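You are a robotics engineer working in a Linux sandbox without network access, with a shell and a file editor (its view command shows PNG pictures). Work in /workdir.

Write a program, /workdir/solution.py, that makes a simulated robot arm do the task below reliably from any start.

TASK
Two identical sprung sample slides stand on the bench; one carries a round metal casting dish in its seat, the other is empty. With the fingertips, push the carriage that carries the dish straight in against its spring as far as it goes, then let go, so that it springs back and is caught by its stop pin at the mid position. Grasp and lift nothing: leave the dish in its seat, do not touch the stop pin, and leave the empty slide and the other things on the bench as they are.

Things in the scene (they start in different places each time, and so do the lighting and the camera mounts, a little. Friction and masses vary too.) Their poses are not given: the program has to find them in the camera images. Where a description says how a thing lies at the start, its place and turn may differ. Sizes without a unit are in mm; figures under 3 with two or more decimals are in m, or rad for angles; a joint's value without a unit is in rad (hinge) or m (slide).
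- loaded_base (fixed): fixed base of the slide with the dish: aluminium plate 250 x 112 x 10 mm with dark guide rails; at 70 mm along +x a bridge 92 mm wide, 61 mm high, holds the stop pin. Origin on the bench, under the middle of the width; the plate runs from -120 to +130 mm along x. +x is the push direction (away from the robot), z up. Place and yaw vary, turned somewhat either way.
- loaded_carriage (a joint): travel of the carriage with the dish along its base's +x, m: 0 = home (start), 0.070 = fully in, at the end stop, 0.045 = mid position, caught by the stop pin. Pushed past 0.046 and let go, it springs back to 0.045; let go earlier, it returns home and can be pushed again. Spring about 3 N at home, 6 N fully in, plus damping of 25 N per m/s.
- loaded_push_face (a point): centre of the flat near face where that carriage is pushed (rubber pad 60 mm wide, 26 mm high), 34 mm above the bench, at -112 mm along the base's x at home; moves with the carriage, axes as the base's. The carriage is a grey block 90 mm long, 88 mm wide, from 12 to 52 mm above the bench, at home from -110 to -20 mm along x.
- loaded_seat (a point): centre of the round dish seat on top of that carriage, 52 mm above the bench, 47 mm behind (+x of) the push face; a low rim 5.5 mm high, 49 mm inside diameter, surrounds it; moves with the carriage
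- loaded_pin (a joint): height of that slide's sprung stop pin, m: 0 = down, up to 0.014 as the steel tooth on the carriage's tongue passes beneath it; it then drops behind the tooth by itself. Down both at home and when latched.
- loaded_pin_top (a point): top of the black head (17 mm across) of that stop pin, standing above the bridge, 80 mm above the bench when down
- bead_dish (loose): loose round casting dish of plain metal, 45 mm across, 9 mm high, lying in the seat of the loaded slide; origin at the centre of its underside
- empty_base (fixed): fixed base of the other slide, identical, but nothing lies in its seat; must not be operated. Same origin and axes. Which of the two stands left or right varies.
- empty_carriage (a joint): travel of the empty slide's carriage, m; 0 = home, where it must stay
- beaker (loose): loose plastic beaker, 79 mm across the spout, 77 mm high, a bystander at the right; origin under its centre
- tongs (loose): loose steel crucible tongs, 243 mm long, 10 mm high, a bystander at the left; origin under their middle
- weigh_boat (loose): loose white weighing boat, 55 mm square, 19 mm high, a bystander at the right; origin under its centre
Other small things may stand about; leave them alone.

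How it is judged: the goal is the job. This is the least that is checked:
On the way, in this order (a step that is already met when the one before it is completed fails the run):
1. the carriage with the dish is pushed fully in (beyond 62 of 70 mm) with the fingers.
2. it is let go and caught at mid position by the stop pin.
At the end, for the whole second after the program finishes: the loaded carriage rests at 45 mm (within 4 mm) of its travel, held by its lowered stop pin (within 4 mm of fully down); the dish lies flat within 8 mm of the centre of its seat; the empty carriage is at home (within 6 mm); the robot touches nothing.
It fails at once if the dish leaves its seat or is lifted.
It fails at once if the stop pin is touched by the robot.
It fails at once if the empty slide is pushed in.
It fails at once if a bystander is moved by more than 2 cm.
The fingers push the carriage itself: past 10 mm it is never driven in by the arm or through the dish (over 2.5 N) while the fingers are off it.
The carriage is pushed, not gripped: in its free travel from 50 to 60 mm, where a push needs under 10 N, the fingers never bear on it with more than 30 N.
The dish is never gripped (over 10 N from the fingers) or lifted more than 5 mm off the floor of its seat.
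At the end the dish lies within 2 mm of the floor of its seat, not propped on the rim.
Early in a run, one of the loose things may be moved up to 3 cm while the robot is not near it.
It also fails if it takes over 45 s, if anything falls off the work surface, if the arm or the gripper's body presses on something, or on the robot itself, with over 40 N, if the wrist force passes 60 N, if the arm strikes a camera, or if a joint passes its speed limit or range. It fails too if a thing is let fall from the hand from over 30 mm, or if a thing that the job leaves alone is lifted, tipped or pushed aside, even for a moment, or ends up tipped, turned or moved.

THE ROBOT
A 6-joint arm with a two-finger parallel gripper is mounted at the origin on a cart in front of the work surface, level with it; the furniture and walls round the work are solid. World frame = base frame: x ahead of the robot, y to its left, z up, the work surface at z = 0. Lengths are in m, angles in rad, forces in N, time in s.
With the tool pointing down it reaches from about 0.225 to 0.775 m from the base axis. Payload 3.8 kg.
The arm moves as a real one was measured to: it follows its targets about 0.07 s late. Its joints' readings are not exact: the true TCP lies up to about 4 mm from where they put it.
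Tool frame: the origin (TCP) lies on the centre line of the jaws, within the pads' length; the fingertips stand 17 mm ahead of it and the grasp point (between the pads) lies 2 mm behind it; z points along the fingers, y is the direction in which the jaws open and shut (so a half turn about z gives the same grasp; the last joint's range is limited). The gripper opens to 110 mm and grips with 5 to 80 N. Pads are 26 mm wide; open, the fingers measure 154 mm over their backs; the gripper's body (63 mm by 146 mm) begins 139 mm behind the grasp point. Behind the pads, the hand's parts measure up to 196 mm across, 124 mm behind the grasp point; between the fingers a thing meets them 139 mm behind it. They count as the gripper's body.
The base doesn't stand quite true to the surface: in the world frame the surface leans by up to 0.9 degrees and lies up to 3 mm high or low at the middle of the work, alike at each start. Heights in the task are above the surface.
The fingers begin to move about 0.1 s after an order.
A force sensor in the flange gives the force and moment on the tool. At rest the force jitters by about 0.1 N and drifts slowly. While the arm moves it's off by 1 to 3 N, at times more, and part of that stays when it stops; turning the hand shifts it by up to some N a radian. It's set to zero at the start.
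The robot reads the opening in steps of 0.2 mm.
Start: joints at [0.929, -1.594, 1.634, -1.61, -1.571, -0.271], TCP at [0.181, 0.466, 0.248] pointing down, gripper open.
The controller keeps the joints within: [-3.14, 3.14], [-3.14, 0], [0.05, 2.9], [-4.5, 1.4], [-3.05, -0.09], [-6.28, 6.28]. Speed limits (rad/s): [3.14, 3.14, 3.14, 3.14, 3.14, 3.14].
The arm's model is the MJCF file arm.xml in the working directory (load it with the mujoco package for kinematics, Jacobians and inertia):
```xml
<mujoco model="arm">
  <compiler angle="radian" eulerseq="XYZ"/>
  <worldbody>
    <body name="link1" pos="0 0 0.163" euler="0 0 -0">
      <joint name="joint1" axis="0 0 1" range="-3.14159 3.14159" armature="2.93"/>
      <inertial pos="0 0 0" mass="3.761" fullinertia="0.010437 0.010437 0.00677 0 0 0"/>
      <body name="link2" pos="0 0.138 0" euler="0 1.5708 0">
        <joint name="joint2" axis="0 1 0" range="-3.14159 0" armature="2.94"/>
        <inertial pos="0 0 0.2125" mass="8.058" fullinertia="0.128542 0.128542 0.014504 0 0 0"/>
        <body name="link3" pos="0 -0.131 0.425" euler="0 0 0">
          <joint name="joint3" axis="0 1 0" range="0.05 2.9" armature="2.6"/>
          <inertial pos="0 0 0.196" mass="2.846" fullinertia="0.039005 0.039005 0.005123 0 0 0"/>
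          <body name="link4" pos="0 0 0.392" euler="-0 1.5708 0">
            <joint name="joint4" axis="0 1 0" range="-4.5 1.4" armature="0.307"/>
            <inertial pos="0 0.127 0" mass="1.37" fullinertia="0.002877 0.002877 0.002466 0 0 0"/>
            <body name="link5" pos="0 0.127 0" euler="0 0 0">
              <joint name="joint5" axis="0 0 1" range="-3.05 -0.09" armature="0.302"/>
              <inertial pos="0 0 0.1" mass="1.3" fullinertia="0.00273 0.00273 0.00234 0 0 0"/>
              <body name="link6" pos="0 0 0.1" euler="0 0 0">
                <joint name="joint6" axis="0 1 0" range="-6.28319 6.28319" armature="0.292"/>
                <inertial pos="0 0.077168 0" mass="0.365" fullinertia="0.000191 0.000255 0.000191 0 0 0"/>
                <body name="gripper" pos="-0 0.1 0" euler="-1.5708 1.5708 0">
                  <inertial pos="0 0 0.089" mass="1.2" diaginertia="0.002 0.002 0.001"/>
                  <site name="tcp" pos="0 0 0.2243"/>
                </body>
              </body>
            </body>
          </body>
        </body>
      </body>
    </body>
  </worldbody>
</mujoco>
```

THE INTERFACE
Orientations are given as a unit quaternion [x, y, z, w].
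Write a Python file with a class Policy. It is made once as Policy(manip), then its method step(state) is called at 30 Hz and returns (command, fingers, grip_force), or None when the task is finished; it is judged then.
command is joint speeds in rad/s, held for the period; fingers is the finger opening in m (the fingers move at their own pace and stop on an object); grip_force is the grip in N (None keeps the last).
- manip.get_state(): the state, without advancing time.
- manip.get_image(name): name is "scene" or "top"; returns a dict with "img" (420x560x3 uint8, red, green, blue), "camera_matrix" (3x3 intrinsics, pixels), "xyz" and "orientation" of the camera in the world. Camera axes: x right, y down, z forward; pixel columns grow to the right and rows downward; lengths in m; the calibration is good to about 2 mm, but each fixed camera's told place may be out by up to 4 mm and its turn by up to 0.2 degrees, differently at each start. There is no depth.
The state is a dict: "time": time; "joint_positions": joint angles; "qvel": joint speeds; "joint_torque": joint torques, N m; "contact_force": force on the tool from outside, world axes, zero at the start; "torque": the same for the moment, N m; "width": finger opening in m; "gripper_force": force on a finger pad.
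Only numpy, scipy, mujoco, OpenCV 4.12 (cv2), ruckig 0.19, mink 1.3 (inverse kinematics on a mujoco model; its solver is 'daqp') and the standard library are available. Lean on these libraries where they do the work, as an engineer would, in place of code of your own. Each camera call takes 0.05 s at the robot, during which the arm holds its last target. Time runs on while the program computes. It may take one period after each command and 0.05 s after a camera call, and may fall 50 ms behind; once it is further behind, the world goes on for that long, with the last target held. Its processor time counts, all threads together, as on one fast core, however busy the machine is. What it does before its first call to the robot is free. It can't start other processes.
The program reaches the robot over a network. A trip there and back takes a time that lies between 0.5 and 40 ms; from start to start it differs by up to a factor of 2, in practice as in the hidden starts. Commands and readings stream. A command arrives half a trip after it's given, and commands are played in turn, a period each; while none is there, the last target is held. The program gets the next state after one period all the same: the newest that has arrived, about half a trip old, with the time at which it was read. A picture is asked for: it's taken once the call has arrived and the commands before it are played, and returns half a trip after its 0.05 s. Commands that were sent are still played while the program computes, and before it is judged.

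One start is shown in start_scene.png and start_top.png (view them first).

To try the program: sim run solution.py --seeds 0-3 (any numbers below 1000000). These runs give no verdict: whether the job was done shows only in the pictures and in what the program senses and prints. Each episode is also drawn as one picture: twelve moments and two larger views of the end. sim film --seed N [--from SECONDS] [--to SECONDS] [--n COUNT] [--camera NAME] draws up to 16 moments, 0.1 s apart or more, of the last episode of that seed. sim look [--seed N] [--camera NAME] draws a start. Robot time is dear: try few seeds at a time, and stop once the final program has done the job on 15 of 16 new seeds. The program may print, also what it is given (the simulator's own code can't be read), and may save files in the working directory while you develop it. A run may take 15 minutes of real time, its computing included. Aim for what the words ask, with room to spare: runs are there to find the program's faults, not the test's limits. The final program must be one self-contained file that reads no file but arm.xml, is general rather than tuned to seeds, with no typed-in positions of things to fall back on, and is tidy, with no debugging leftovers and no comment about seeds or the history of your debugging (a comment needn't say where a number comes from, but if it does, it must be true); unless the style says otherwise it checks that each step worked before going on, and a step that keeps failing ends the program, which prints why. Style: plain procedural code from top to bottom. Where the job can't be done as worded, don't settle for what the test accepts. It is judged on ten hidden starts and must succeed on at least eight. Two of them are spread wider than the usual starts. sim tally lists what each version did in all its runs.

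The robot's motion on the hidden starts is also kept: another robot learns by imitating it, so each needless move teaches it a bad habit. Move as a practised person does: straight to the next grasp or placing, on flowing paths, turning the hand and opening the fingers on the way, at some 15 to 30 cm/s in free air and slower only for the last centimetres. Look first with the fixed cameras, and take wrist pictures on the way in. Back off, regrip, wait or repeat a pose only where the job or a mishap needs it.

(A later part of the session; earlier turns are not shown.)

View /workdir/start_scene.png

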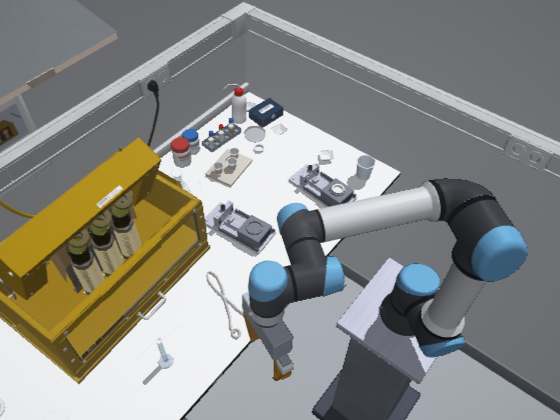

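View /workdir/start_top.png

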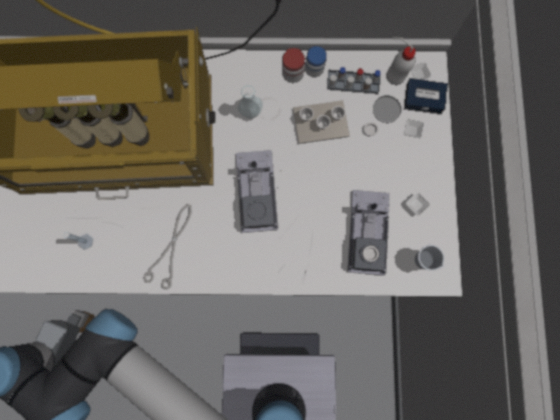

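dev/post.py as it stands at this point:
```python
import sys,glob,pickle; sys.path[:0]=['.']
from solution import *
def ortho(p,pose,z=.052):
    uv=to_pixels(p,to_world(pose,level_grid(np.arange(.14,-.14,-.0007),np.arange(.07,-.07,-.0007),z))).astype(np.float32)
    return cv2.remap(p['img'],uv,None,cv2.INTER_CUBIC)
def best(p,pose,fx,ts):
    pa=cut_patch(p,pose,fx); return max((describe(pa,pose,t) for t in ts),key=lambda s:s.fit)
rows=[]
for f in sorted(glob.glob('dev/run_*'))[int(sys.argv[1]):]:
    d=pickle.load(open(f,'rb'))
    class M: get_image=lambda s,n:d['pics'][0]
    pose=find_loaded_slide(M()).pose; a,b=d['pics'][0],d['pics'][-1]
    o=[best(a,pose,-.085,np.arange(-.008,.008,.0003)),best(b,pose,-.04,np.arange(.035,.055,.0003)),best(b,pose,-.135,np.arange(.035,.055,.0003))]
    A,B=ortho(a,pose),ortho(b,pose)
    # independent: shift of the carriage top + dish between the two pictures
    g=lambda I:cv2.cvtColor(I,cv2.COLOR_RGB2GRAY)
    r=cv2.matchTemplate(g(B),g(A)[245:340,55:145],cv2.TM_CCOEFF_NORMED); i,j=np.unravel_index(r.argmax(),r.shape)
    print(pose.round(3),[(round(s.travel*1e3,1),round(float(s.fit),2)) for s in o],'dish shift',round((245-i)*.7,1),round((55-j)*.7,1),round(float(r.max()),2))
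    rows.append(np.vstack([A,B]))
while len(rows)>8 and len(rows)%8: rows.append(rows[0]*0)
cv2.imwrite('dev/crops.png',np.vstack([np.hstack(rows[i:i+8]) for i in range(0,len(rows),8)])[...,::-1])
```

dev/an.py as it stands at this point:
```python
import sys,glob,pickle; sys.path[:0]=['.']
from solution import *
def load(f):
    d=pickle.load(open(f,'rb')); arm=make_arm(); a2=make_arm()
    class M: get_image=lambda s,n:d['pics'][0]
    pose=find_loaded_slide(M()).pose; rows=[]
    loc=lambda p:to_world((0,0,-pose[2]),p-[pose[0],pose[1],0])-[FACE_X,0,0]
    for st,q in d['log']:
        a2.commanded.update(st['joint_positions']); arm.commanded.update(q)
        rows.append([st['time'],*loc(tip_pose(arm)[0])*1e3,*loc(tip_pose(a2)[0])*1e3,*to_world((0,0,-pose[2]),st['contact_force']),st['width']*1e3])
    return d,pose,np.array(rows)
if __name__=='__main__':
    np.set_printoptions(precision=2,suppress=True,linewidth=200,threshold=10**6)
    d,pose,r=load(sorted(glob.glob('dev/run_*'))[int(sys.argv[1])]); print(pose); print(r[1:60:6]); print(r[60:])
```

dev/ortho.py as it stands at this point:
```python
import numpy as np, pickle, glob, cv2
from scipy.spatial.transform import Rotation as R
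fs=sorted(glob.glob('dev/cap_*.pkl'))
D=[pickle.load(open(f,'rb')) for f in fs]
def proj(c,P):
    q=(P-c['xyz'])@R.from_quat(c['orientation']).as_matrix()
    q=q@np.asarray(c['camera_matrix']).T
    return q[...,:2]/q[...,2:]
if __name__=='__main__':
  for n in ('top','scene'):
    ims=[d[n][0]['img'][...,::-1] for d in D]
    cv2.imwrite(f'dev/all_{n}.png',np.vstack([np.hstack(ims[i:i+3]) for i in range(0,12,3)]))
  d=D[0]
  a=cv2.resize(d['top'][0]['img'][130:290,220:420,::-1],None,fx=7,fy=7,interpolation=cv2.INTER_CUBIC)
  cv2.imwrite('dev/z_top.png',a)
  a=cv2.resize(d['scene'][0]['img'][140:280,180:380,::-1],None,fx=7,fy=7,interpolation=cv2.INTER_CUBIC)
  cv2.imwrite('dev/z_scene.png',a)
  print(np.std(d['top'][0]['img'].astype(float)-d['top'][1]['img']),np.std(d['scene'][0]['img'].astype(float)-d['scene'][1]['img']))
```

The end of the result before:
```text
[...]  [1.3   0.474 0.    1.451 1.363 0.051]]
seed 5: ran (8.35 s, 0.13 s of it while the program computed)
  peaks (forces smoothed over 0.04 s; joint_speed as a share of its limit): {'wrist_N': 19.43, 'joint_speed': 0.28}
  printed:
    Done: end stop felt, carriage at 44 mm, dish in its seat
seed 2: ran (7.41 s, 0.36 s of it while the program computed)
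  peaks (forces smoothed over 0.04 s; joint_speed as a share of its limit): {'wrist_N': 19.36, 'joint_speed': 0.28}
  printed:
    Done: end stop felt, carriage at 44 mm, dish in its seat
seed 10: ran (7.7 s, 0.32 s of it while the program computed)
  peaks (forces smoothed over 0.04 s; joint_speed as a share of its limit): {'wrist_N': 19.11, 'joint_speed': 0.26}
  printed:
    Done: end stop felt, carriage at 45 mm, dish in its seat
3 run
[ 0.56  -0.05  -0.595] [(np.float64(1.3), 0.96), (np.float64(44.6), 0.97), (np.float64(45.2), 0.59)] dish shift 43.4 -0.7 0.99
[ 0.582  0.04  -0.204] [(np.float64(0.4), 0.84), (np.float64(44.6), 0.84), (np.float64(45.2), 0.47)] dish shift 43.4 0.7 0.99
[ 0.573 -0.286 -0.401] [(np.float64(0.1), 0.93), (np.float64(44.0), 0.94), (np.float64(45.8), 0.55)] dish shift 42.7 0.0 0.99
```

```bash
cd /workdir; sed -n '1,72p;195,400p' solution.py; python3 -m pyflakes solution.py 2>&1 | head -3; awk 'length>100' solution.py
```

```bash
cd /workdir; sim run solution.py --seeds 100-107
```

```text
"""Push the slide that carries the dish fully in, then let its stop pin catch it.

The top camera finds both slides and tells which one holds the dish. The shut
fingertips sweep down in front of that carriage, push until the wrist feels the
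end stop, and draw back so that the spring returns the carriage to the pin.
A second picture confirms the result.

A slide's pose is (x, y, yaw) in the world; "slide frame" is its base's frame.
"""
from collections import deque
from types import SimpleNamespace

import cv2
import mink
import mujoco
import numpy as np
import ruckig
from scipy.interpolate import BSpline
from scipy.spatial.transform import Rotation, Slerp

DT = 1 / 30

# The slide, in the slide frame.
FACE_X = -0.112
SEAT_X = -0.065
FULL_TRAVEL = 0.070
MID_TRAVEL = 0.045
MID_TOLERANCE = 0.004

# Vision.
CELL = 0.004                    # cell size of the overhead search map
SEARCH_X = np.arange(0.20, 0.94, CELL)
SEARCH_Y = np.arange(-0.62, 0.50, CELL)
SEARCH_YAWS = np.radians(np.arange(-80, 81, 5))
TEMPLATE_HALF = 34              # cells
SUPERSAMPLE = 3
MIN_FIT = 0.65                  # share of the picture's variance a slide must explain
MAX_DARK_SHADE = 0.7            # brightness of the pin and the rails, over the plate's
MIN_DISH_CONTRAST = 0.15
(BENCH, PLATE, RAIL, TONGUE, CARRIAGE_SIDE, CARRIAGE_TOP, SEAT,
 BRIDGE_SIDE, BRIDGE_TOP, PIN) = SURFACES = range(10)

# The hand. It leans forward so that only the fingertips' front edge meets the pad.
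LEAN = np.radians(15)
TIP_EDGE = np.array([-0.013, 0.0, 0.017])   # that edge, in the tool frame
GRIP_FORCE = 15.0

# The motion.
PUSH_Z = 0.033
CRUISE_Z = 0.17
BASE_BERTH = 0.38               # the sweep bows out to about this far from the robot's axis
STANDOFF = 0.015                # the straight push begins this far before the pad
STOP_WINDOW = 0.015             # how far the end stop may be from where it was seen
REST_Z = 0.12
CRUISE_SPEED = 0.30
DESCENT_SPEED = 0.16
PUSH_SPEED = 0.07
FEEL_SPEED = 0.02
RELEASE_SPEED = 0.08            # a hard catch would throw the dish against its rim
LIFT_SPEED = 0.22
MAX_ACCELERATION = 0.8
MAX_JERK = 6.0
MAX_JOINT_SPEED = 2.0

# Forces count as changes over a short time, because the sensor drifts as the arm moves.
FORCE_MEMORY = 15               # periods
STOP_FORCE = 6.0                # marks the end stop
BUMP_FORCE = 16.0               # means that something is in the way

ATTEMPTS = 3


    """Refine a rough pose by Gauss-Newton steps on the drawn slide."""
    patch = cut_patch(picture, pose, -0.135)
    nudges = np.diag([0.001, 0.001, 0.012])
    for _ in range(8):
        slopes = [(compare(patch, pose + nudge, 0)[0] - compare(patch, pose - nudge, 0)[0]) / 2
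                  for nudge in nudges]
        step = np.linalg.lstsq(np.transpose(slopes), -compare(patch, pose, 0)[0], rcond=None)[0]
        pose = pose + step @ nudges
        if np.abs(step).max() < 0.15:
            break
    return describe(patch, pose, 0.0)


def find_loaded_slide(manip):
    """Find both slides and return the one whose seat holds the dish."""
    for _ in range(ATTEMPTS):
        picture = manip.get_image("top")
        slides = []
        for pose in rough_poses(picture, 8):
            slide = fit_slide(picture, pose)
            if slide.seen:
                slides.append(slide)
            if len(slides) == 2:
                empty, loaded = sorted(slides, key=lambda found: found.contrast)
                if loaded.contrast > max(MIN_DISH_CONTRAST, 1.5 * empty.contrast):
                    return loaded
                break
    raise Failure("could not find two slides with a dish in just one of them")


def inspect_slide(manip, pose):
    """Measure the carriage's travel from the part of the slide that the hand leaves in view."""
    patch = cut_patch(manip.get_image("top"), pose, -0.040)
    return max((describe(patch, pose, travel) for travel in np.arange(0, FULL_TRAVEL, 0.0015)),
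               key=lambda slide: slide.fit)


# -------------------------------------------------------------------- motion

def make_arm():
    """The arm's readings, its commanded configuration, its IK and its progress along a path."""
    model = mujoco.MjModel.from_xml_path("arm.xml")
    speeds = {model.joint(i).name: MAX_JOINT_SPEED for i in range(model.njnt)}
    return SimpleNamespace(
        state=None, forces=deque(maxlen=FORCE_MEMORY), commanded=mink.Configuration(model),
        task=mink.FrameTask("tcp", "site", position_cost=1.0, orientation_cost=0.3),
        limits=[mink.ConfigurationLimit(model), mink.VelocityLimit(model, speeds)],
        timer=ruckig.Ruckig(1, DT), timing=ruckig.InputParameter(1), path=None)


def tip_pose(arm):
    """Commanded position of the fingertips' front edge, and the tool's rotation."""
    tool = arm.commanded.get_transform_frame_to_world("tcp", "site")
    rotation = Rotation.from_matrix(tool.rotation().as_matrix())
    return tool.translation() + rotation.apply(TIP_EDGE), rotation


def begin_path(arm, control_points, rotation, turn_share=1.0):
    """Lay a spline from the tip through a control polygon and return its length.

    The hand turns to the given rotation over the first turn_share of the way.
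    """
    start, start_rotation = tip_pose(arm)
    polygon = np.vstack([start, control_points])
    degree = min(2, len(polygon) - 1)
    knots = np.r_[np.zeros(degree), np.linspace(0, 1, len(polygon) - degree + 1), np.ones(degree)]
    points = BSpline(knots, polygon, degree)(np.linspace(0, 1, 1000))
    lengths = np.r_[0, np.cumsum(np.linalg.norm(np.diff(points, axis=0), axis=1))]
    arm.path = SimpleNamespace(points=points, lengths=lengths, turn_length=turn_share * lengths[-1],
                               turn=Slerp([0, 1], Rotation.concatenate([start_rotation, rotation])))
    arm.timing.current_position = [0.0]
    arm.timing.current_velocity = [0.0]
    arm.timing.current_acceleration = [0.0]
    return lengths[-1]


def speeds_towards(arm, distance):
    """Joint speeds that bring the tip to the given distance along the path in one period."""
    path = arm.path
    tip = np.array([np.interp(distance, path.lengths, axis) for axis in path.points.T])
    share = np.clip(distance / path.turn_length, 0, 1)
    rotation = path.turn(share * share * (3 - 2 * share))
    arm.task.set_target(mink.SE3.from_rotation_and_translation(
        mink.SO3.from_matrix(rotation.as_matrix()), tip - rotation.apply(TIP_EDGE)))
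    speeds = mink.solve_ik(arm.commanded, [arm.task], DT, "daqp", damping=1e-8, limits=arm.limits)
    arm.commanded.integrate_inplace(speeds, DT)
    return speeds


def advance(arm, distance, top_speed, end_speed=0.0, until=None):
    """Move along the path to a distance; return True if until(arm) cut the move short."""
    arm.timing.target_position = [distance]
    arm.timing.target_velocity = [end_speed]
    arm.timing.max_velocity = [top_speed]
    arm.timing.max_acceleration = [MAX_ACCELERATION]
    arm.timing.max_jerk = [MAX_JERK]
    sample = ruckig.OutputParameter(1)
    result = ruckig.Result.Working
    while result == ruckig.Result.Working:
        if until and until(arm):
            return True
        result = arm.timer.update(arm.timing, sample)
        sample.pass_to_input(arm.timing)
        yield speeds_towards(arm, sample.new_position[0])
    return False


def force_change(arm):
    return arm.forces[-1] - arm.forces[0]


def bumped(arm):
    return np.linalg.norm(force_change(arm)) > BUMP_FORCE


def advance_or_give_up(arm, distance, top_speed, end_speed, step):
    """Move along the path; on meeting an obstacle, back off along it and fail."""
    if (yield from advance(arm, distance, top_speed, end_speed, until=bumped)):
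        arm.timing.current_velocity = [0.0]
        arm.timing.current_acceleration = [0.0]
        back = max(arm.timing.current_position[0] - 0.10, 0.0)
        yield from advance(arm, back, DESCENT_SPEED)
        raise Failure(f"the hand met an obstacle while {step}")


# ------------------------------------------------------------------- the job

def push_rotation(pose):
    """Tool rotation with the fingers side by side, leaning along the push."""
    return Rotation.from_euler("ZY", [pose[2], np.pi - LEAN])


def push_in(arm, pose):
    """Sweep down in front of the pad and push; return whether the end stop was felt."""
    start = tip_pose(arm)[0]
    push_x = FACE_X - STANDOFF
    stop_x = FACE_X + FULL_TRAVEL
    end_x = stop_x + STOP_WINDOW + 0.005
    corners = to_world(pose, [[push_x - 0.025, 0, min(CRUISE_Z, start[2])],
                              [push_x - 0.015, 0, PUSH_Z],
                              [push_x + 0.025, 0, PUSH_Z],
                              [end_x, 0, PUSH_Z]])
    midway = (start + corners[0]) / 2
    if np.linalg.norm(corners[0] - start) > 0.2:
        midway[:2] *= max(1.0, BASE_BERTH / np.linalg.norm(midway[:2]))
    length = begin_path(arm, [midway, *corners], push_rotation(pose), turn_share=0.8)
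    push_start = length - (end_x - push_x)
    feel_start = length - (end_x - stop_x) - STOP_WINDOW

    yield from advance_or_give_up(arm, push_start - 0.06, CRUISE_SPEED, DESCENT_SPEED, "reaching")
    yield from advance_or_give_up(arm, push_start, DESCENT_SPEED, PUSH_SPEED, "descending")
    if arm.state["width"] > 0.01:
        raise Failure("the fingers did not shut")
    yield from advance_or_give_up(arm, feel_start, PUSH_SPEED, FEEL_SPEED, "pushing")

    backwards = to_world((0, 0, pose[2]), [-1, 0, 0])
    return (yield from advance(arm, length, FEEL_SPEED,
                               until=lambda arm: force_change(arm) @ backwards > STOP_FORCE))


def let_go(arm, pose):
    """Draw straight back until the pin has the carriage, then lift the hand clear."""
    straight = FULL_TRAVEL - MID_TRAVEL + 0.006
    offsets = [[0.010 - straight, 0, 0], [-0.020 - straight, 0, 0],
               [-0.045 - straight, 0, REST_Z - PUSH_Z]]
    corners = tip_pose(arm)[0] + to_world((0, 0, pose[2]), offsets)
    length = begin_path(arm, corners, push_rotation(pose))
    yield from advance(arm, straight, RELEASE_SPEED, RELEASE_SPEED)
    yield from advance(arm, length, LIFT_SPEED)


def job(manip, arm):
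    """The whole task, as a generator of joint speeds."""
    before = find_loaded_slide(manip)
    arm.commanded.update(arm.state["joint_positions"])
    for _ in range(ATTEMPTS):
        felt_stop = yield from push_in(arm, before.pose)
        yield from let_go(arm, before.pose)
        after = inspect_slide(manip, before.pose)
        if not after.seen:
            raise Failure("the slide cannot be made out after the push, so the result is unknown")
        if after.contrast < 0.5 * before.contrast:
            raise Failure("the dish is no longer seen in its seat")
        report = (f"end stop {'felt' if felt_stop else 'not felt'}, "
                  f"carriage at {1000 * after.travel:.0f} mm, dish in its seat")
        if felt_stop and abs(after.travel - MID_TRAVEL) < MID_TOLERANCE:
            print(f"Done: {report}")
            return
        print(f"Push failed: {report}")
    raise Failure(f"the push failed {ATTEMPTS} times")


class Policy:
    def __init__(self, manip):
        self.arm = make_arm()
        self.steps = job(manip, self.arm)

    def step(self, state):
        self.arm.state = state
        self.arm.forces.append(np.array(state["contact_force"]))
        try:
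            return next(self.steps), 0.0, GRIP_FORCE
        except StopIteration:
            return None
        except Failure as failure:
            print(f"Stopped: {failure}")
```

```text
seed 100: ran (7.35 s, 0.15 s of it while the program computed)
  peaks (forces smoothed over 0.04 s; joint_speed as a share of its limit): {'wrist_N': 23.37, 'joint_speed': 0.28}
  printed:
    Done: end stop felt, carriage at 46 mm, dish in its seat
seed 101: ran (8.45 s, 0.22 s of it while the program computed)
  peaks (forces smoothed over 0.04 s; joint_speed as a share of its limit): {'wrist_N': 18.8, 'joint_speed': 0.32}
  printed:
    Done: end stop felt, carriage at 44 mm, dish in its seat
seed 102: ran (7.56 s, 0.16 s of it while the program computed)
  peaks (forces smoothed over 0.04 s; joint_speed as a share of its limit): {'wrist_N': 24.55, 'joint_speed': 0.28}
  printed:
    Done: end stop felt, carriage at 48 mm, dish in its seat
seed 103: ran (8.32 s, 0.28 s of it while the program computed)
  peaks (forces smoothed over 0.04 s; joint_speed as a share of its limit): {'wrist_N': 18.92, 'joint_speed': 0.35}
  printed:
    Done: end stop felt, carriage at 44 mm, dish in its seat
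seed 104: ran (7.82 s, 0.19 s of it while the program computed)
  peaks (forces smoothed over 0.04 s; joint_speed as a share of its limit): {'wrist_N': 21.68, 'joint_speed': 0.27}
  printed:
    Done: end stop felt, carriage at 46 mm, dish in its seat
seed 105: ran (7.08 s, 0.18 s of it while the program computed)
  peaks (forces smoothed over 0.04 s; joint_speed as a share of its limit): {'wrist_N': 18.2, 'joint_speed': 0.28}
  printed:
    Done: end stop felt, carriage at 45 mm, dish in its seat
seed 106: ran (8.82 s, 0.25 s of it while the program computed)
  peaks (forces smoothed over 0.04 s; joint_speed as a share of its limit): {'wrist_N': 16.99, 'joint_speed': 0.33}
  printed:
    Done: end stop felt, carriage at 45 mm, dish in its seat
seed 107: ran (7.64 s, 0.17 s of it while the program computed)
  peaks (forces smoothed over 0.04 s; joint_speed as a share of its limit): {'wrist_N': 24.53, 'joint_speed': 0.26}
  printed:
    Done: end stop felt, carriage at 46 mm, dish in its seat
seed 100 drawn, picture: /workdir/pics/film_28_100.png
seed 101 drawn, picture: /workdir/pics/film_28_101.png
seed 102 drawn, picture: /workdir/pics/film_28_102.png
seed 103 drawn, picture: /workdir/pics/film_28_103.png
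seed 104 drawn, picture: /workdir/pics/film_28_104.png
seed 105 drawn, picture: /workdir/pics/film_28_105.png
seed 106 drawn, picture: /workdir/pics/film_28_106.png
seed 107 drawn, picture: /workdir/pics/film_28_107.png
8 run
```

```bash
cd /workdir; sim run dev/t.py --seeds 102,107 | grep -v drawn; python3 dev/post.py -2; python3 - <<'E'
import sys,glob; sys.path[:0]=['.','dev']
from an import *
for f in sorted(glob.glob('dev/run_*'))+sorted(glob.glob('dev/old/run_*')):
    d,p,r=load(f); i=np.where(r[:,6]<40)[0]; print(p.round(2),'stop at',r[i,4].max().round(1))
E
```

View /workdir/dev/crops.png

View /workdir/pics/film_28_102.png

```text
seed 102: ran (7.72 s, 0.28 s of it while the program computed)
  peaks (forces smoothed over 0.04 s; joint_speed as a share of its limit): {'wrist_N': 24.55, 'joint_speed': 0.28}
  printed:
    Done: end stop felt, carriage at 48 mm, dish in its seat
seed 107: ran (7.82 s, 0.3 s of it while the program computed)
  peaks (forces smoothed over 0.04 s; joint_speed as a share of its limit): {'wrist_N': 24.52, 'joint_speed': 0.26}
  printed:
    Done: end stop felt, carriage at 46 mm, dish in its seat
2 run
[ 0.607 -0.062 -0.378] [(np.float64(2.2), 0.91), (np.float64(46.1), 0.92), (np.float64(46.1), 0.54)] dish shift 43.4 0.0 0.99
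[0.594 0.064 0.254] [(np.float64(4.3), 0.89), (np.float64(48.2), 0.9), (np.float64(47.6), 0.58)] dish shift 43.4 0.0 0.99
[ 0.56 -0.05 -0.59] stop at 71.7
[ 0.58  0.04 -0.2 ] stop at 66.9
[ 0.57 -0.29 -0.4 ] stop at 72.8
[ 0.61 -0.06 -0.38] stop at 70.8
[0.59 0.06 0.25] stop at 71.8
[ 0.6  -0.05 -0.31] stop at 67.9
[ 0.55 -0.28  0.3 ] stop at 76.4
[ 0.54 -0.01 -0.08] stop at 72.3
[ 0.5   0.09 -0.48] stop at 77.7
[ 0.57 -0.29 -0.4 ] stop at 72.7
```

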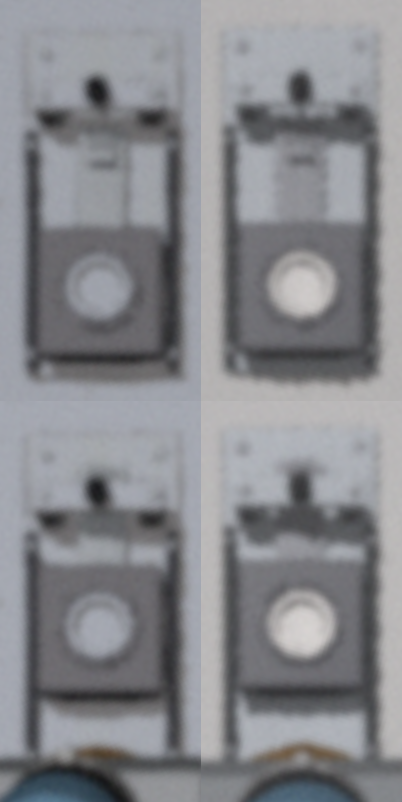

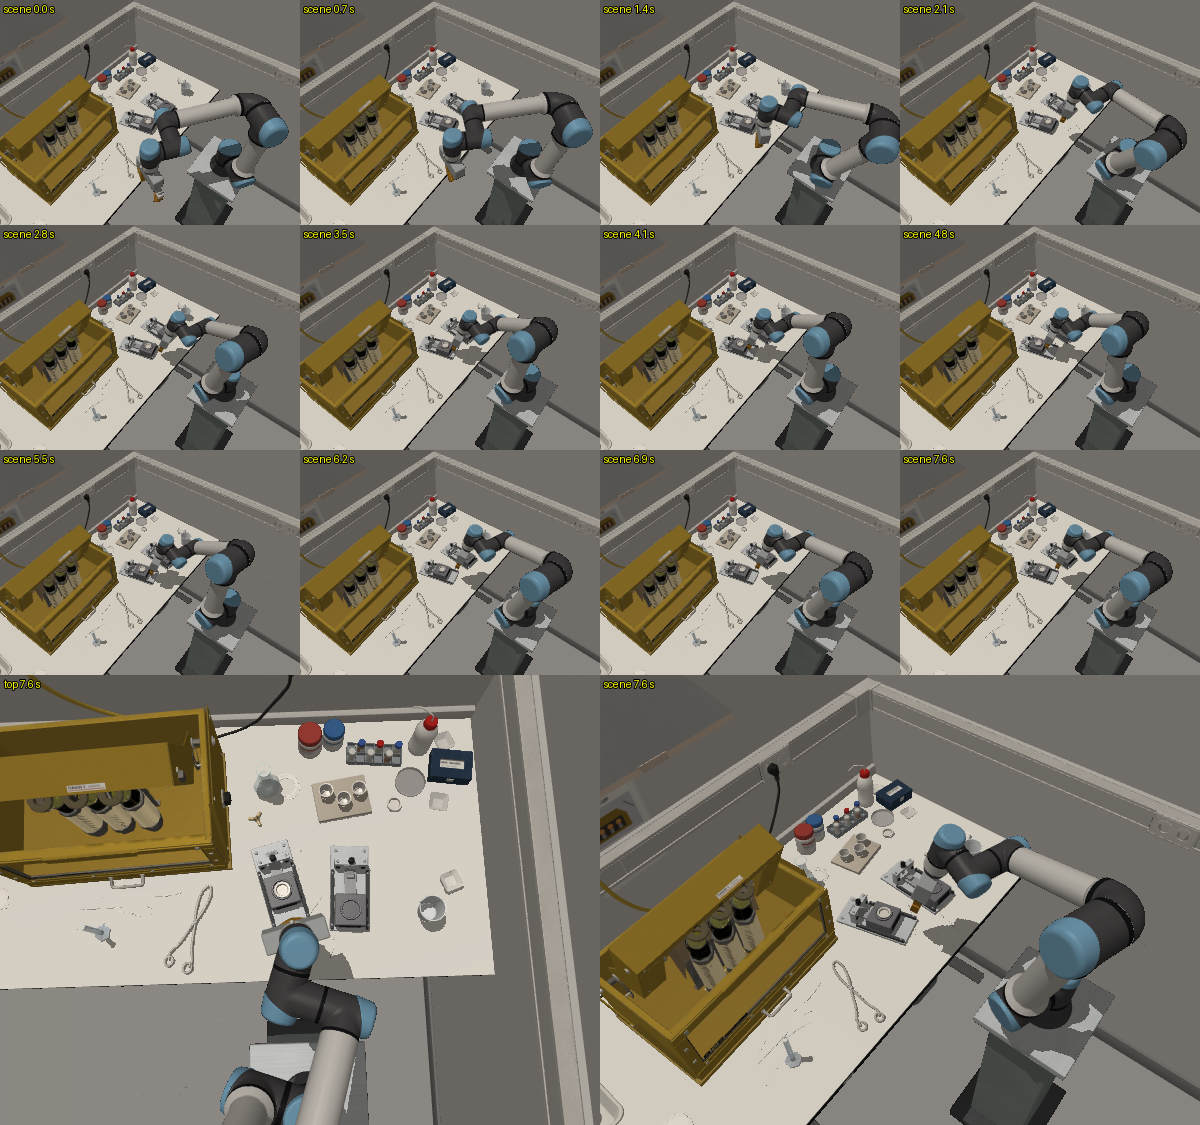

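```bash
cd /workdir; cat > dev/bias.py <<'E'
import sys,glob,pickle; sys.path[:0]=['.','dev']
import solution as S, numpy as np
from ortho import D
runs=[pickle.load(open(f,'rb'))['pics'] for f in sorted(glob.glob('dev/run_*'))+sorted(glob.glob('dev/old/run_*'))[:2]]
src=open('solution.py').read()
class M:
    def __init__(s,p): s.p=p
    def get_image(s,n): return s.p
ref=None
for fx in ('-0.135','-0.100','-0.090','-0.080'):
    g={}; exec(src.replace('pose, -0.135)',f'pose, {fx})'),g)
    print(fx,[round(g['inspect_slide'](M(r[-1]),g['find_loaded_slide'](M(r[0])).pose).travel*1e3,1).item() for r in runs])
    L=[g['find_loaded_slide'](M(d['top'][0])) for d in D]; P=np.array([l.pose for l in L])
    if ref is None: ref=P
    print('  dpose',(abs(P-ref).max(0)*1e3).round(1),'min fit',min(l.fit for l in L).round(2),'min contrast',min(l.contrast for l in L).round(2))
    print('  seen',[''.join('X' if g['fit_slide'](d['top'][0],q).seen else '.' for q in g['rough_poses'](d['top'][0],6)) for d in D])
E
python3 dev/bias.py
```

```text
-0.135 [45.0, 43.5, 43.5, 46.5, 48.0, 45.0, 45.0]
  dpose [0. 0. 0.] min fit 0.79 min contrast 0.35
  seen ['XX....', 'XX....', 'XX....', 'XX....', 'XX....', 'XX....', 'XX....', 'XX....', 'XX....', 'XX....', 'XX....', 'XX....']
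-0.100 [45.0, 45.0, 45.0, 46.5, 46.5, 45.0, 45.0]
  dpose [1.  0.4 3.6] min fit 0.8 min contrast 0.35
  seen ['XX....', 'XX....', 'XX....', 'XX....', 'XX....', 'XX....', 'XX....', 'XX....', 'XX....', 'XX....', 'XX....', 'XX....']
-0.090 [45.0, 45.0, 45.0, 46.5, 46.5, 45.0, 45.0]
  dpose [1.  0.3 5.9] min fit 0.8 min contrast 0.35
  seen ['XX....', 'XX....', 'XX....', 'XX....', 'XX....', 'XX....', 'XX....', 'XX....', 'XX....', 'XX....', 'XX....', 'XX....']
-0.080 [45.0, 45.0, 45.0, 46.5, 46.5, 45.0, 45.0]
  dpose [0.9 0.3 9.2] min fit 0.8 min contrast 0.36
  seen ['XX....', 'XX....', 'XX....', 'XX....', 'XX....', 'XX....', 'XX....', 'XX....', 'XX....', 'XX....', 'XX....', 'XX....']
```

```bash
cd /workdir; python3 - <<'E'
s=open('solution.py').read()
def rep(a,b):
    global s
    assert s.count(a)==1,a
    s=s.replace(a,b)
rep('''    """Refine a rough pose by Gauss-Newton steps on the drawn slide."""
    patch = cut_patch(picture, pose, -0.135)''','''    """Refine a rough pose by Gauss-Newton steps on the drawn slide.

    The near end is left out, where the carriage's shadow can pass for its dark face.
    """
    patch = cut_patch(picture, pose, -0.095)''')
rep("MID_TOLERANCE = 0.004\n","")
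rep("MIN_DISH_CONTRAST = 0.15\n","MIN_DISH_CONTRAST = 0.15\nTRAVEL_TOLERANCE = 0.006        # about two pixels of the top camera\n")
rep("< MID_TOLERANCE","< TRAVEL_TOLERANCE")
rep('''    degree = min(2, len(polygon) - 1)
    knots = np.r_[np.zeros(degree), np.linspace(0, 1, len(polygon) - degree + 1), np.ones(degree)]
    points = BSpline(knots, polygon, degree)''','''    knots = np.r_[0, 0, np.linspace(0, 1, len(polygon) - 1), 1, 1]
    points = BSpline(knots, polygon, 2)''')
open('solution.py','w').write(s)
E
sim run solution.py --seeds 200-207 | grep -v -e drawn -e printed
```

```text
seed 200: ran (7.42 s, 0.12 s of it while the program computed)
  peaks (forces smoothed over 0.04 s; joint_speed as a share of its limit): {'wrist_N': 20.75, 'joint_speed': 0.28}
    Done: end stop felt, carriage at 45 mm, dish in its seat
seed 201: ran (7.59 s, 0.23 s of it while the program computed)
  peaks (forces smoothed over 0.04 s; joint_speed as a share of its limit): {'wrist_N': 22.73, 'joint_speed': 0.31}
    Done: end stop felt, carriage at 45 mm, dish in its seat
seed 202: ran (7.74 s, 0.17 s of it while the program computed)
  peaks (forces smoothed over 0.04 s; joint_speed as a share of its limit): {'wrist_N': 17.51, 'joint_speed': 0.36}
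    Done: end stop felt, carriage at 45 mm, dish in its seat
seed 203: ran (7.42 s, 0.23 s of it while the program computed)
  peaks (forces smoothed over 0.04 s; joint_speed as a share of its limit): {'wrist_N': 19.87, 'joint_speed': 0.29}
    Done: end stop felt, carriage at 45 mm, dish in its seat
seed 204: ran (7.37 s, 0.2 s of it while the program computed)
  peaks (forces smoothed over 0.04 s; joint_speed as a share of its limit): {'wrist_N': 19.75, 'joint_speed': 0.25}
    Done: end stop felt, carriage at 46 mm, dish in its seat
seed 205: ran (7.27 s, 0.2 s of it while the program computed)
  peaks (forces smoothed over 0.04 s; joint_speed as a share of its limit): {'wrist_N': 18.64, 'joint_speed': 0.3}
    Done: end stop felt, carriage at 44 mm, dish in its seat
seed 206: ran (7.88 s, 0.32 s of it while the program computed)
  peaks (forces smoothed over 0.04 s; joint_speed as a share of its limit): {'wrist_N': 24.04, 'joint_speed': 0.26}
    Done: end stop felt, carriage at 45 mm, dish in its seat
seed 207: ran (7.51 s, 0.21 s of it while the program computed)
  peaks (forces smoothed over 0.04 s; joint_speed as a share of its limit): {'wrist_N': 19.77, 'joint_speed': 0.28}
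    Done: end stop felt, carriage at 48 mm, dish in its seat
8 run
```

```bash
cd /workdir; sim run solution.py --seeds 208-215 | grep -v -e drawn -e printed; python3 - <<'E'
import cv2,glob,numpy as np
for k,rg in enumerate((range(200,208),range(208,216))):
    T=[]
    for s in rg:
        I=cv2.imread(glob.glob(f'pics/film_*_{s}.png')[0])
        a=cv2.resize(I[790:1010,200:500],None,fx=1.6,fy=1.6,interpolation=cv2.INTER_CUBIC); cv2.putText(a,str(s),(5,25),0,.8,(0,0,255),2)
        T.append(a)
    globals()[f'r{k}']=np.vstack([np.hstack(T[:4]),np.hstack(T[4:])])
cv2.imwrite('dev/ends.png',np.vstack([r0,r1]))
E
sim tally
```

View /workdir/dev/ends.png

```text
seed 208: ran (7.75 s, 0.18 s of it while the program computed)
  peaks (forces smoothed over 0.04 s; joint_speed as a share of its limit): {'wrist_N': 21.79, 'joint_speed': 0.31}
    Done: end stop felt, carriage at 45 mm, dish in its seat
seed 209: ran (8.06 s, 0.23 s of it while the program computed)
  peaks (forces smoothed over 0.04 s; joint_speed as a share of its limit): {'wrist_N': 20.54, 'joint_speed': 0.26}
    Done: end stop felt, carriage at 45 mm, dish in its seat
seed 210: ran (8.37 s, 0.24 s of it while the program computed)
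  peaks (forces smoothed over 0.04 s; joint_speed as a share of its limit): {'wrist_N': 18.79, 'joint_speed': 0.34}
    Done: end stop felt, carriage at 45 mm, dish in its seat
seed 211: ran (8.08 s, 0.28 s of it while the program computed)
  peaks (forces smoothed over 0.04 s; joint_speed as a share of its limit): {'wrist_N': 20.63, 'joint_speed': 0.29}
    Done: end stop felt, carriage at 45 mm, dish in its seat
seed 212: ran (8.48 s, 0.25 s of it while the program computed)
  peaks (forces smoothed over 0.04 s; joint_speed as a share of its limit): {'wrist_N': 19.64, 'joint_speed': 0.34}
    Done: end stop felt, carriage at 45 mm, dish in its seat
seed 213: ran (7.92 s, 0.15 s of it while the program computed)
  peaks (forces smoothed over 0.04 s; joint_speed as a share of its limit): {'wrist_N': 18.44, 'joint_speed': 0.32}
    Done: end stop felt, carriage at 45 mm, dish in its seat
seed 214: ran (8.02 s, 0.19 s of it while the program computed)
  peaks (forces smoothed over 0.04 s; joint_speed as a share of its limit): {'wrist_N': 24.2, 'joint_speed': 0.32}
    Done: end stop felt, carriage at 44 mm, dish in its seat
seed 215: ran (8.15 s, 0.28 s of it while the program computed)
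  peaks (forces smoothed over 0.04 s; joint_speed as a share of its limit): {'wrist_N': 23.34, 'joint_speed': 0.3}
    Done: end stop felt, carriage at 46 mm, dish in its seat
8 run
version 1, dev/cap.py: 12 runs, on seeds 0-11; peak wrist force 0 N, highest fall 0 mm, largest shift of a thing to be left alone 0 mm
version 2, dev/t.py: 2 runs, on seeds 0-1; peak wrist force 19 N, highest fall 0 mm, largest shift of a thing to be left alone 0 mm
version 3, dev/t.py: 3 runs, on seeds 5,8,11; peak wrist force 20 N, highest fall 0 mm, largest shift of a thing to be left alone 0 mm
version 4, dev/t.py: 5 runs, on seeds 2,5,10,102,107; peak wrist force 25 N, highest fall 0 mm, largest shift of a thing to be left alone 0 mm
version 5, solution.py: 8 runs, on seeds 100-107; peak wrist force 25 N, highest fall 0 mm, largest shift of a thing to be left alone 0 mm
version 6, solution.py as it stands: 16 runs, on seeds 200-215; peak wrist force 24 N, highest fall 0 mm, largest shift of a thing to be left alone 0 mm
```

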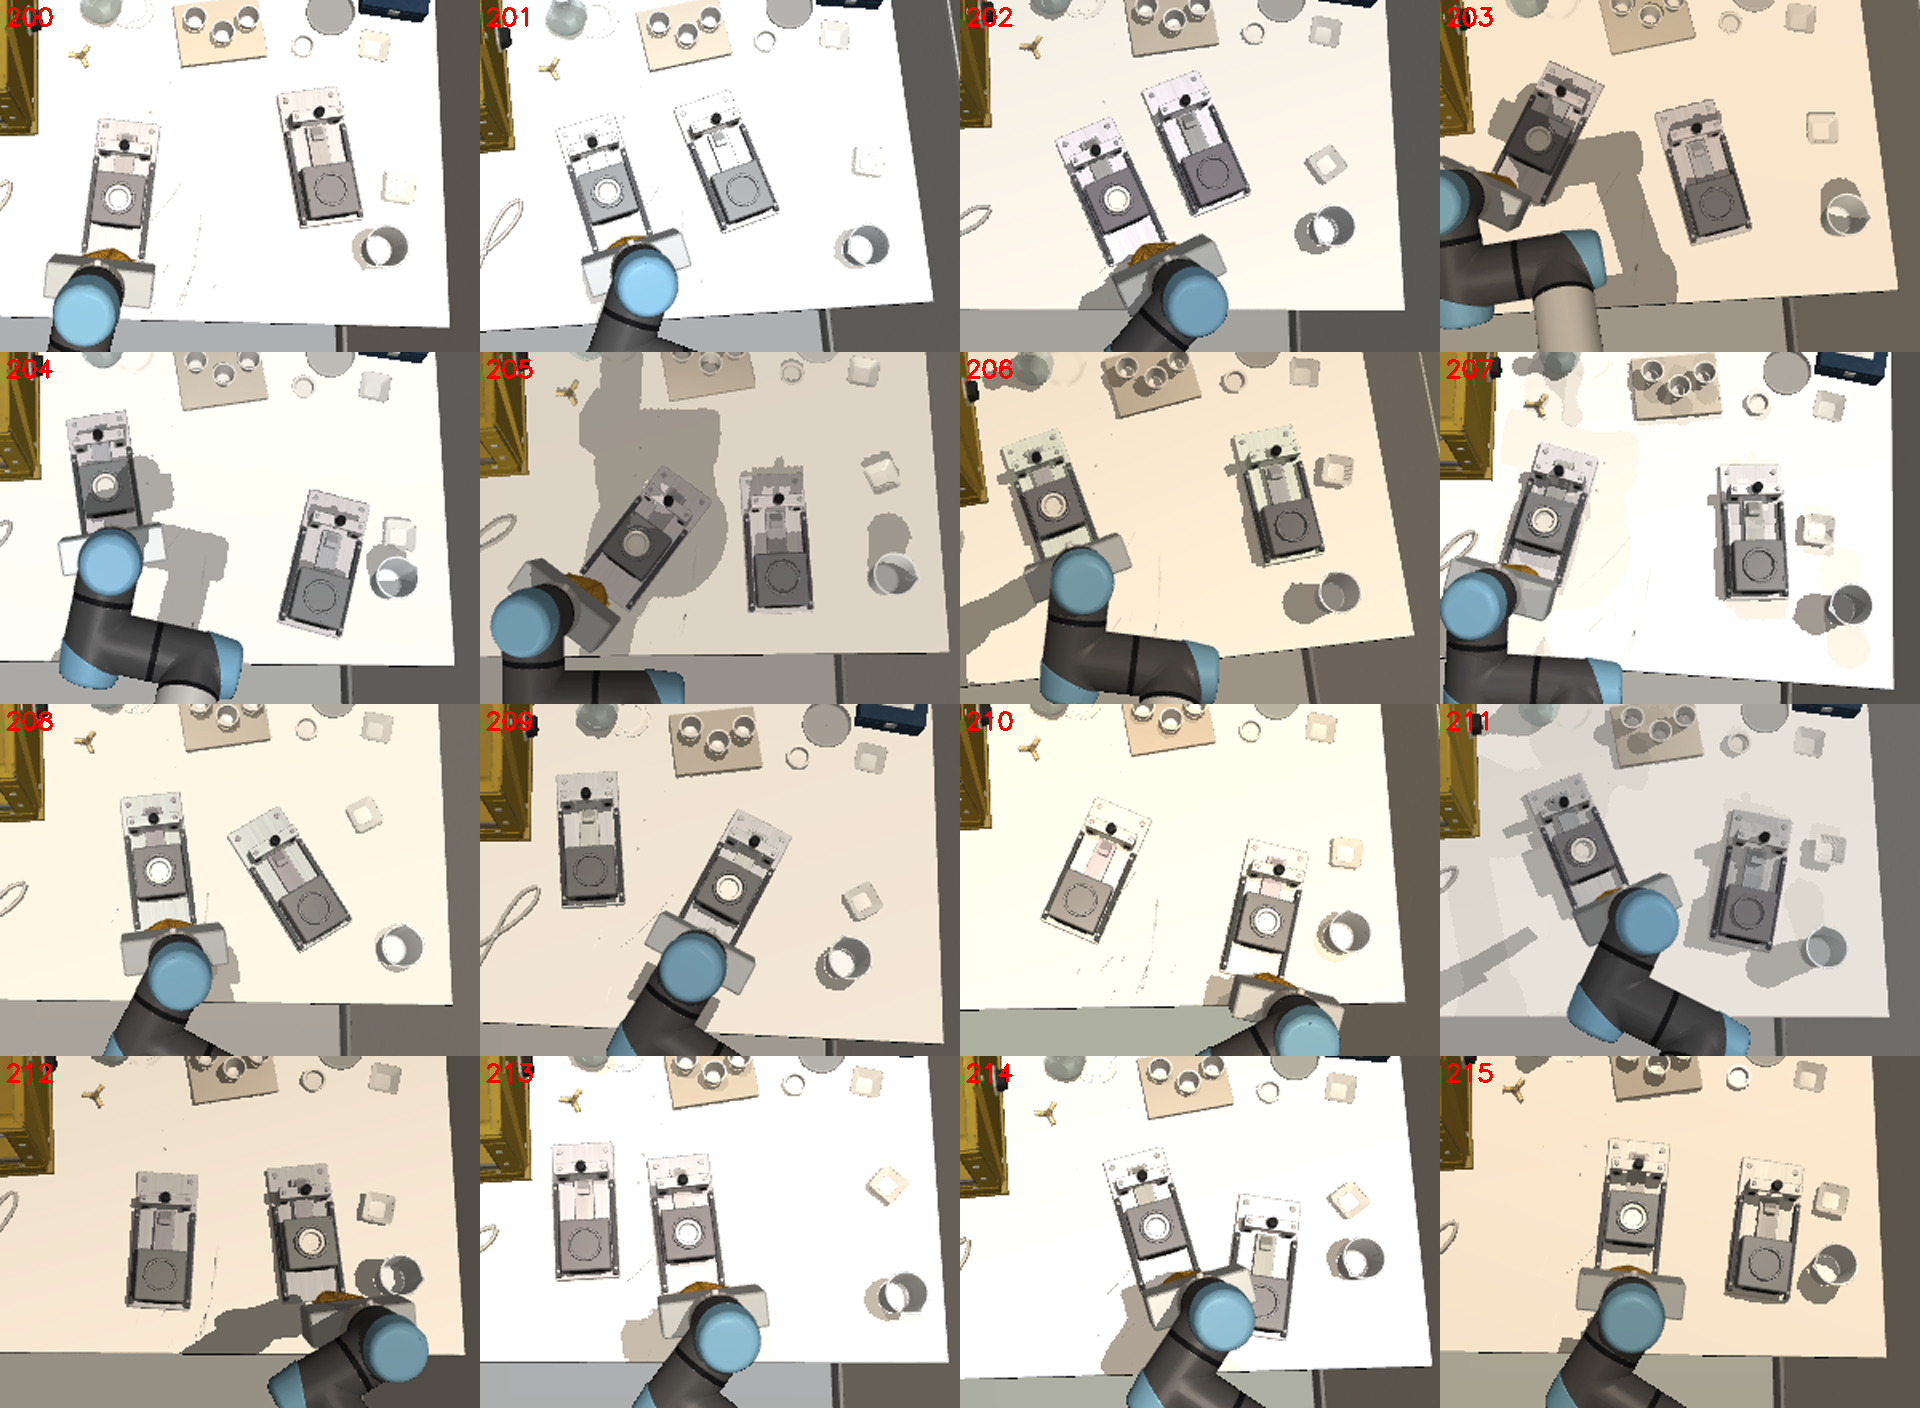

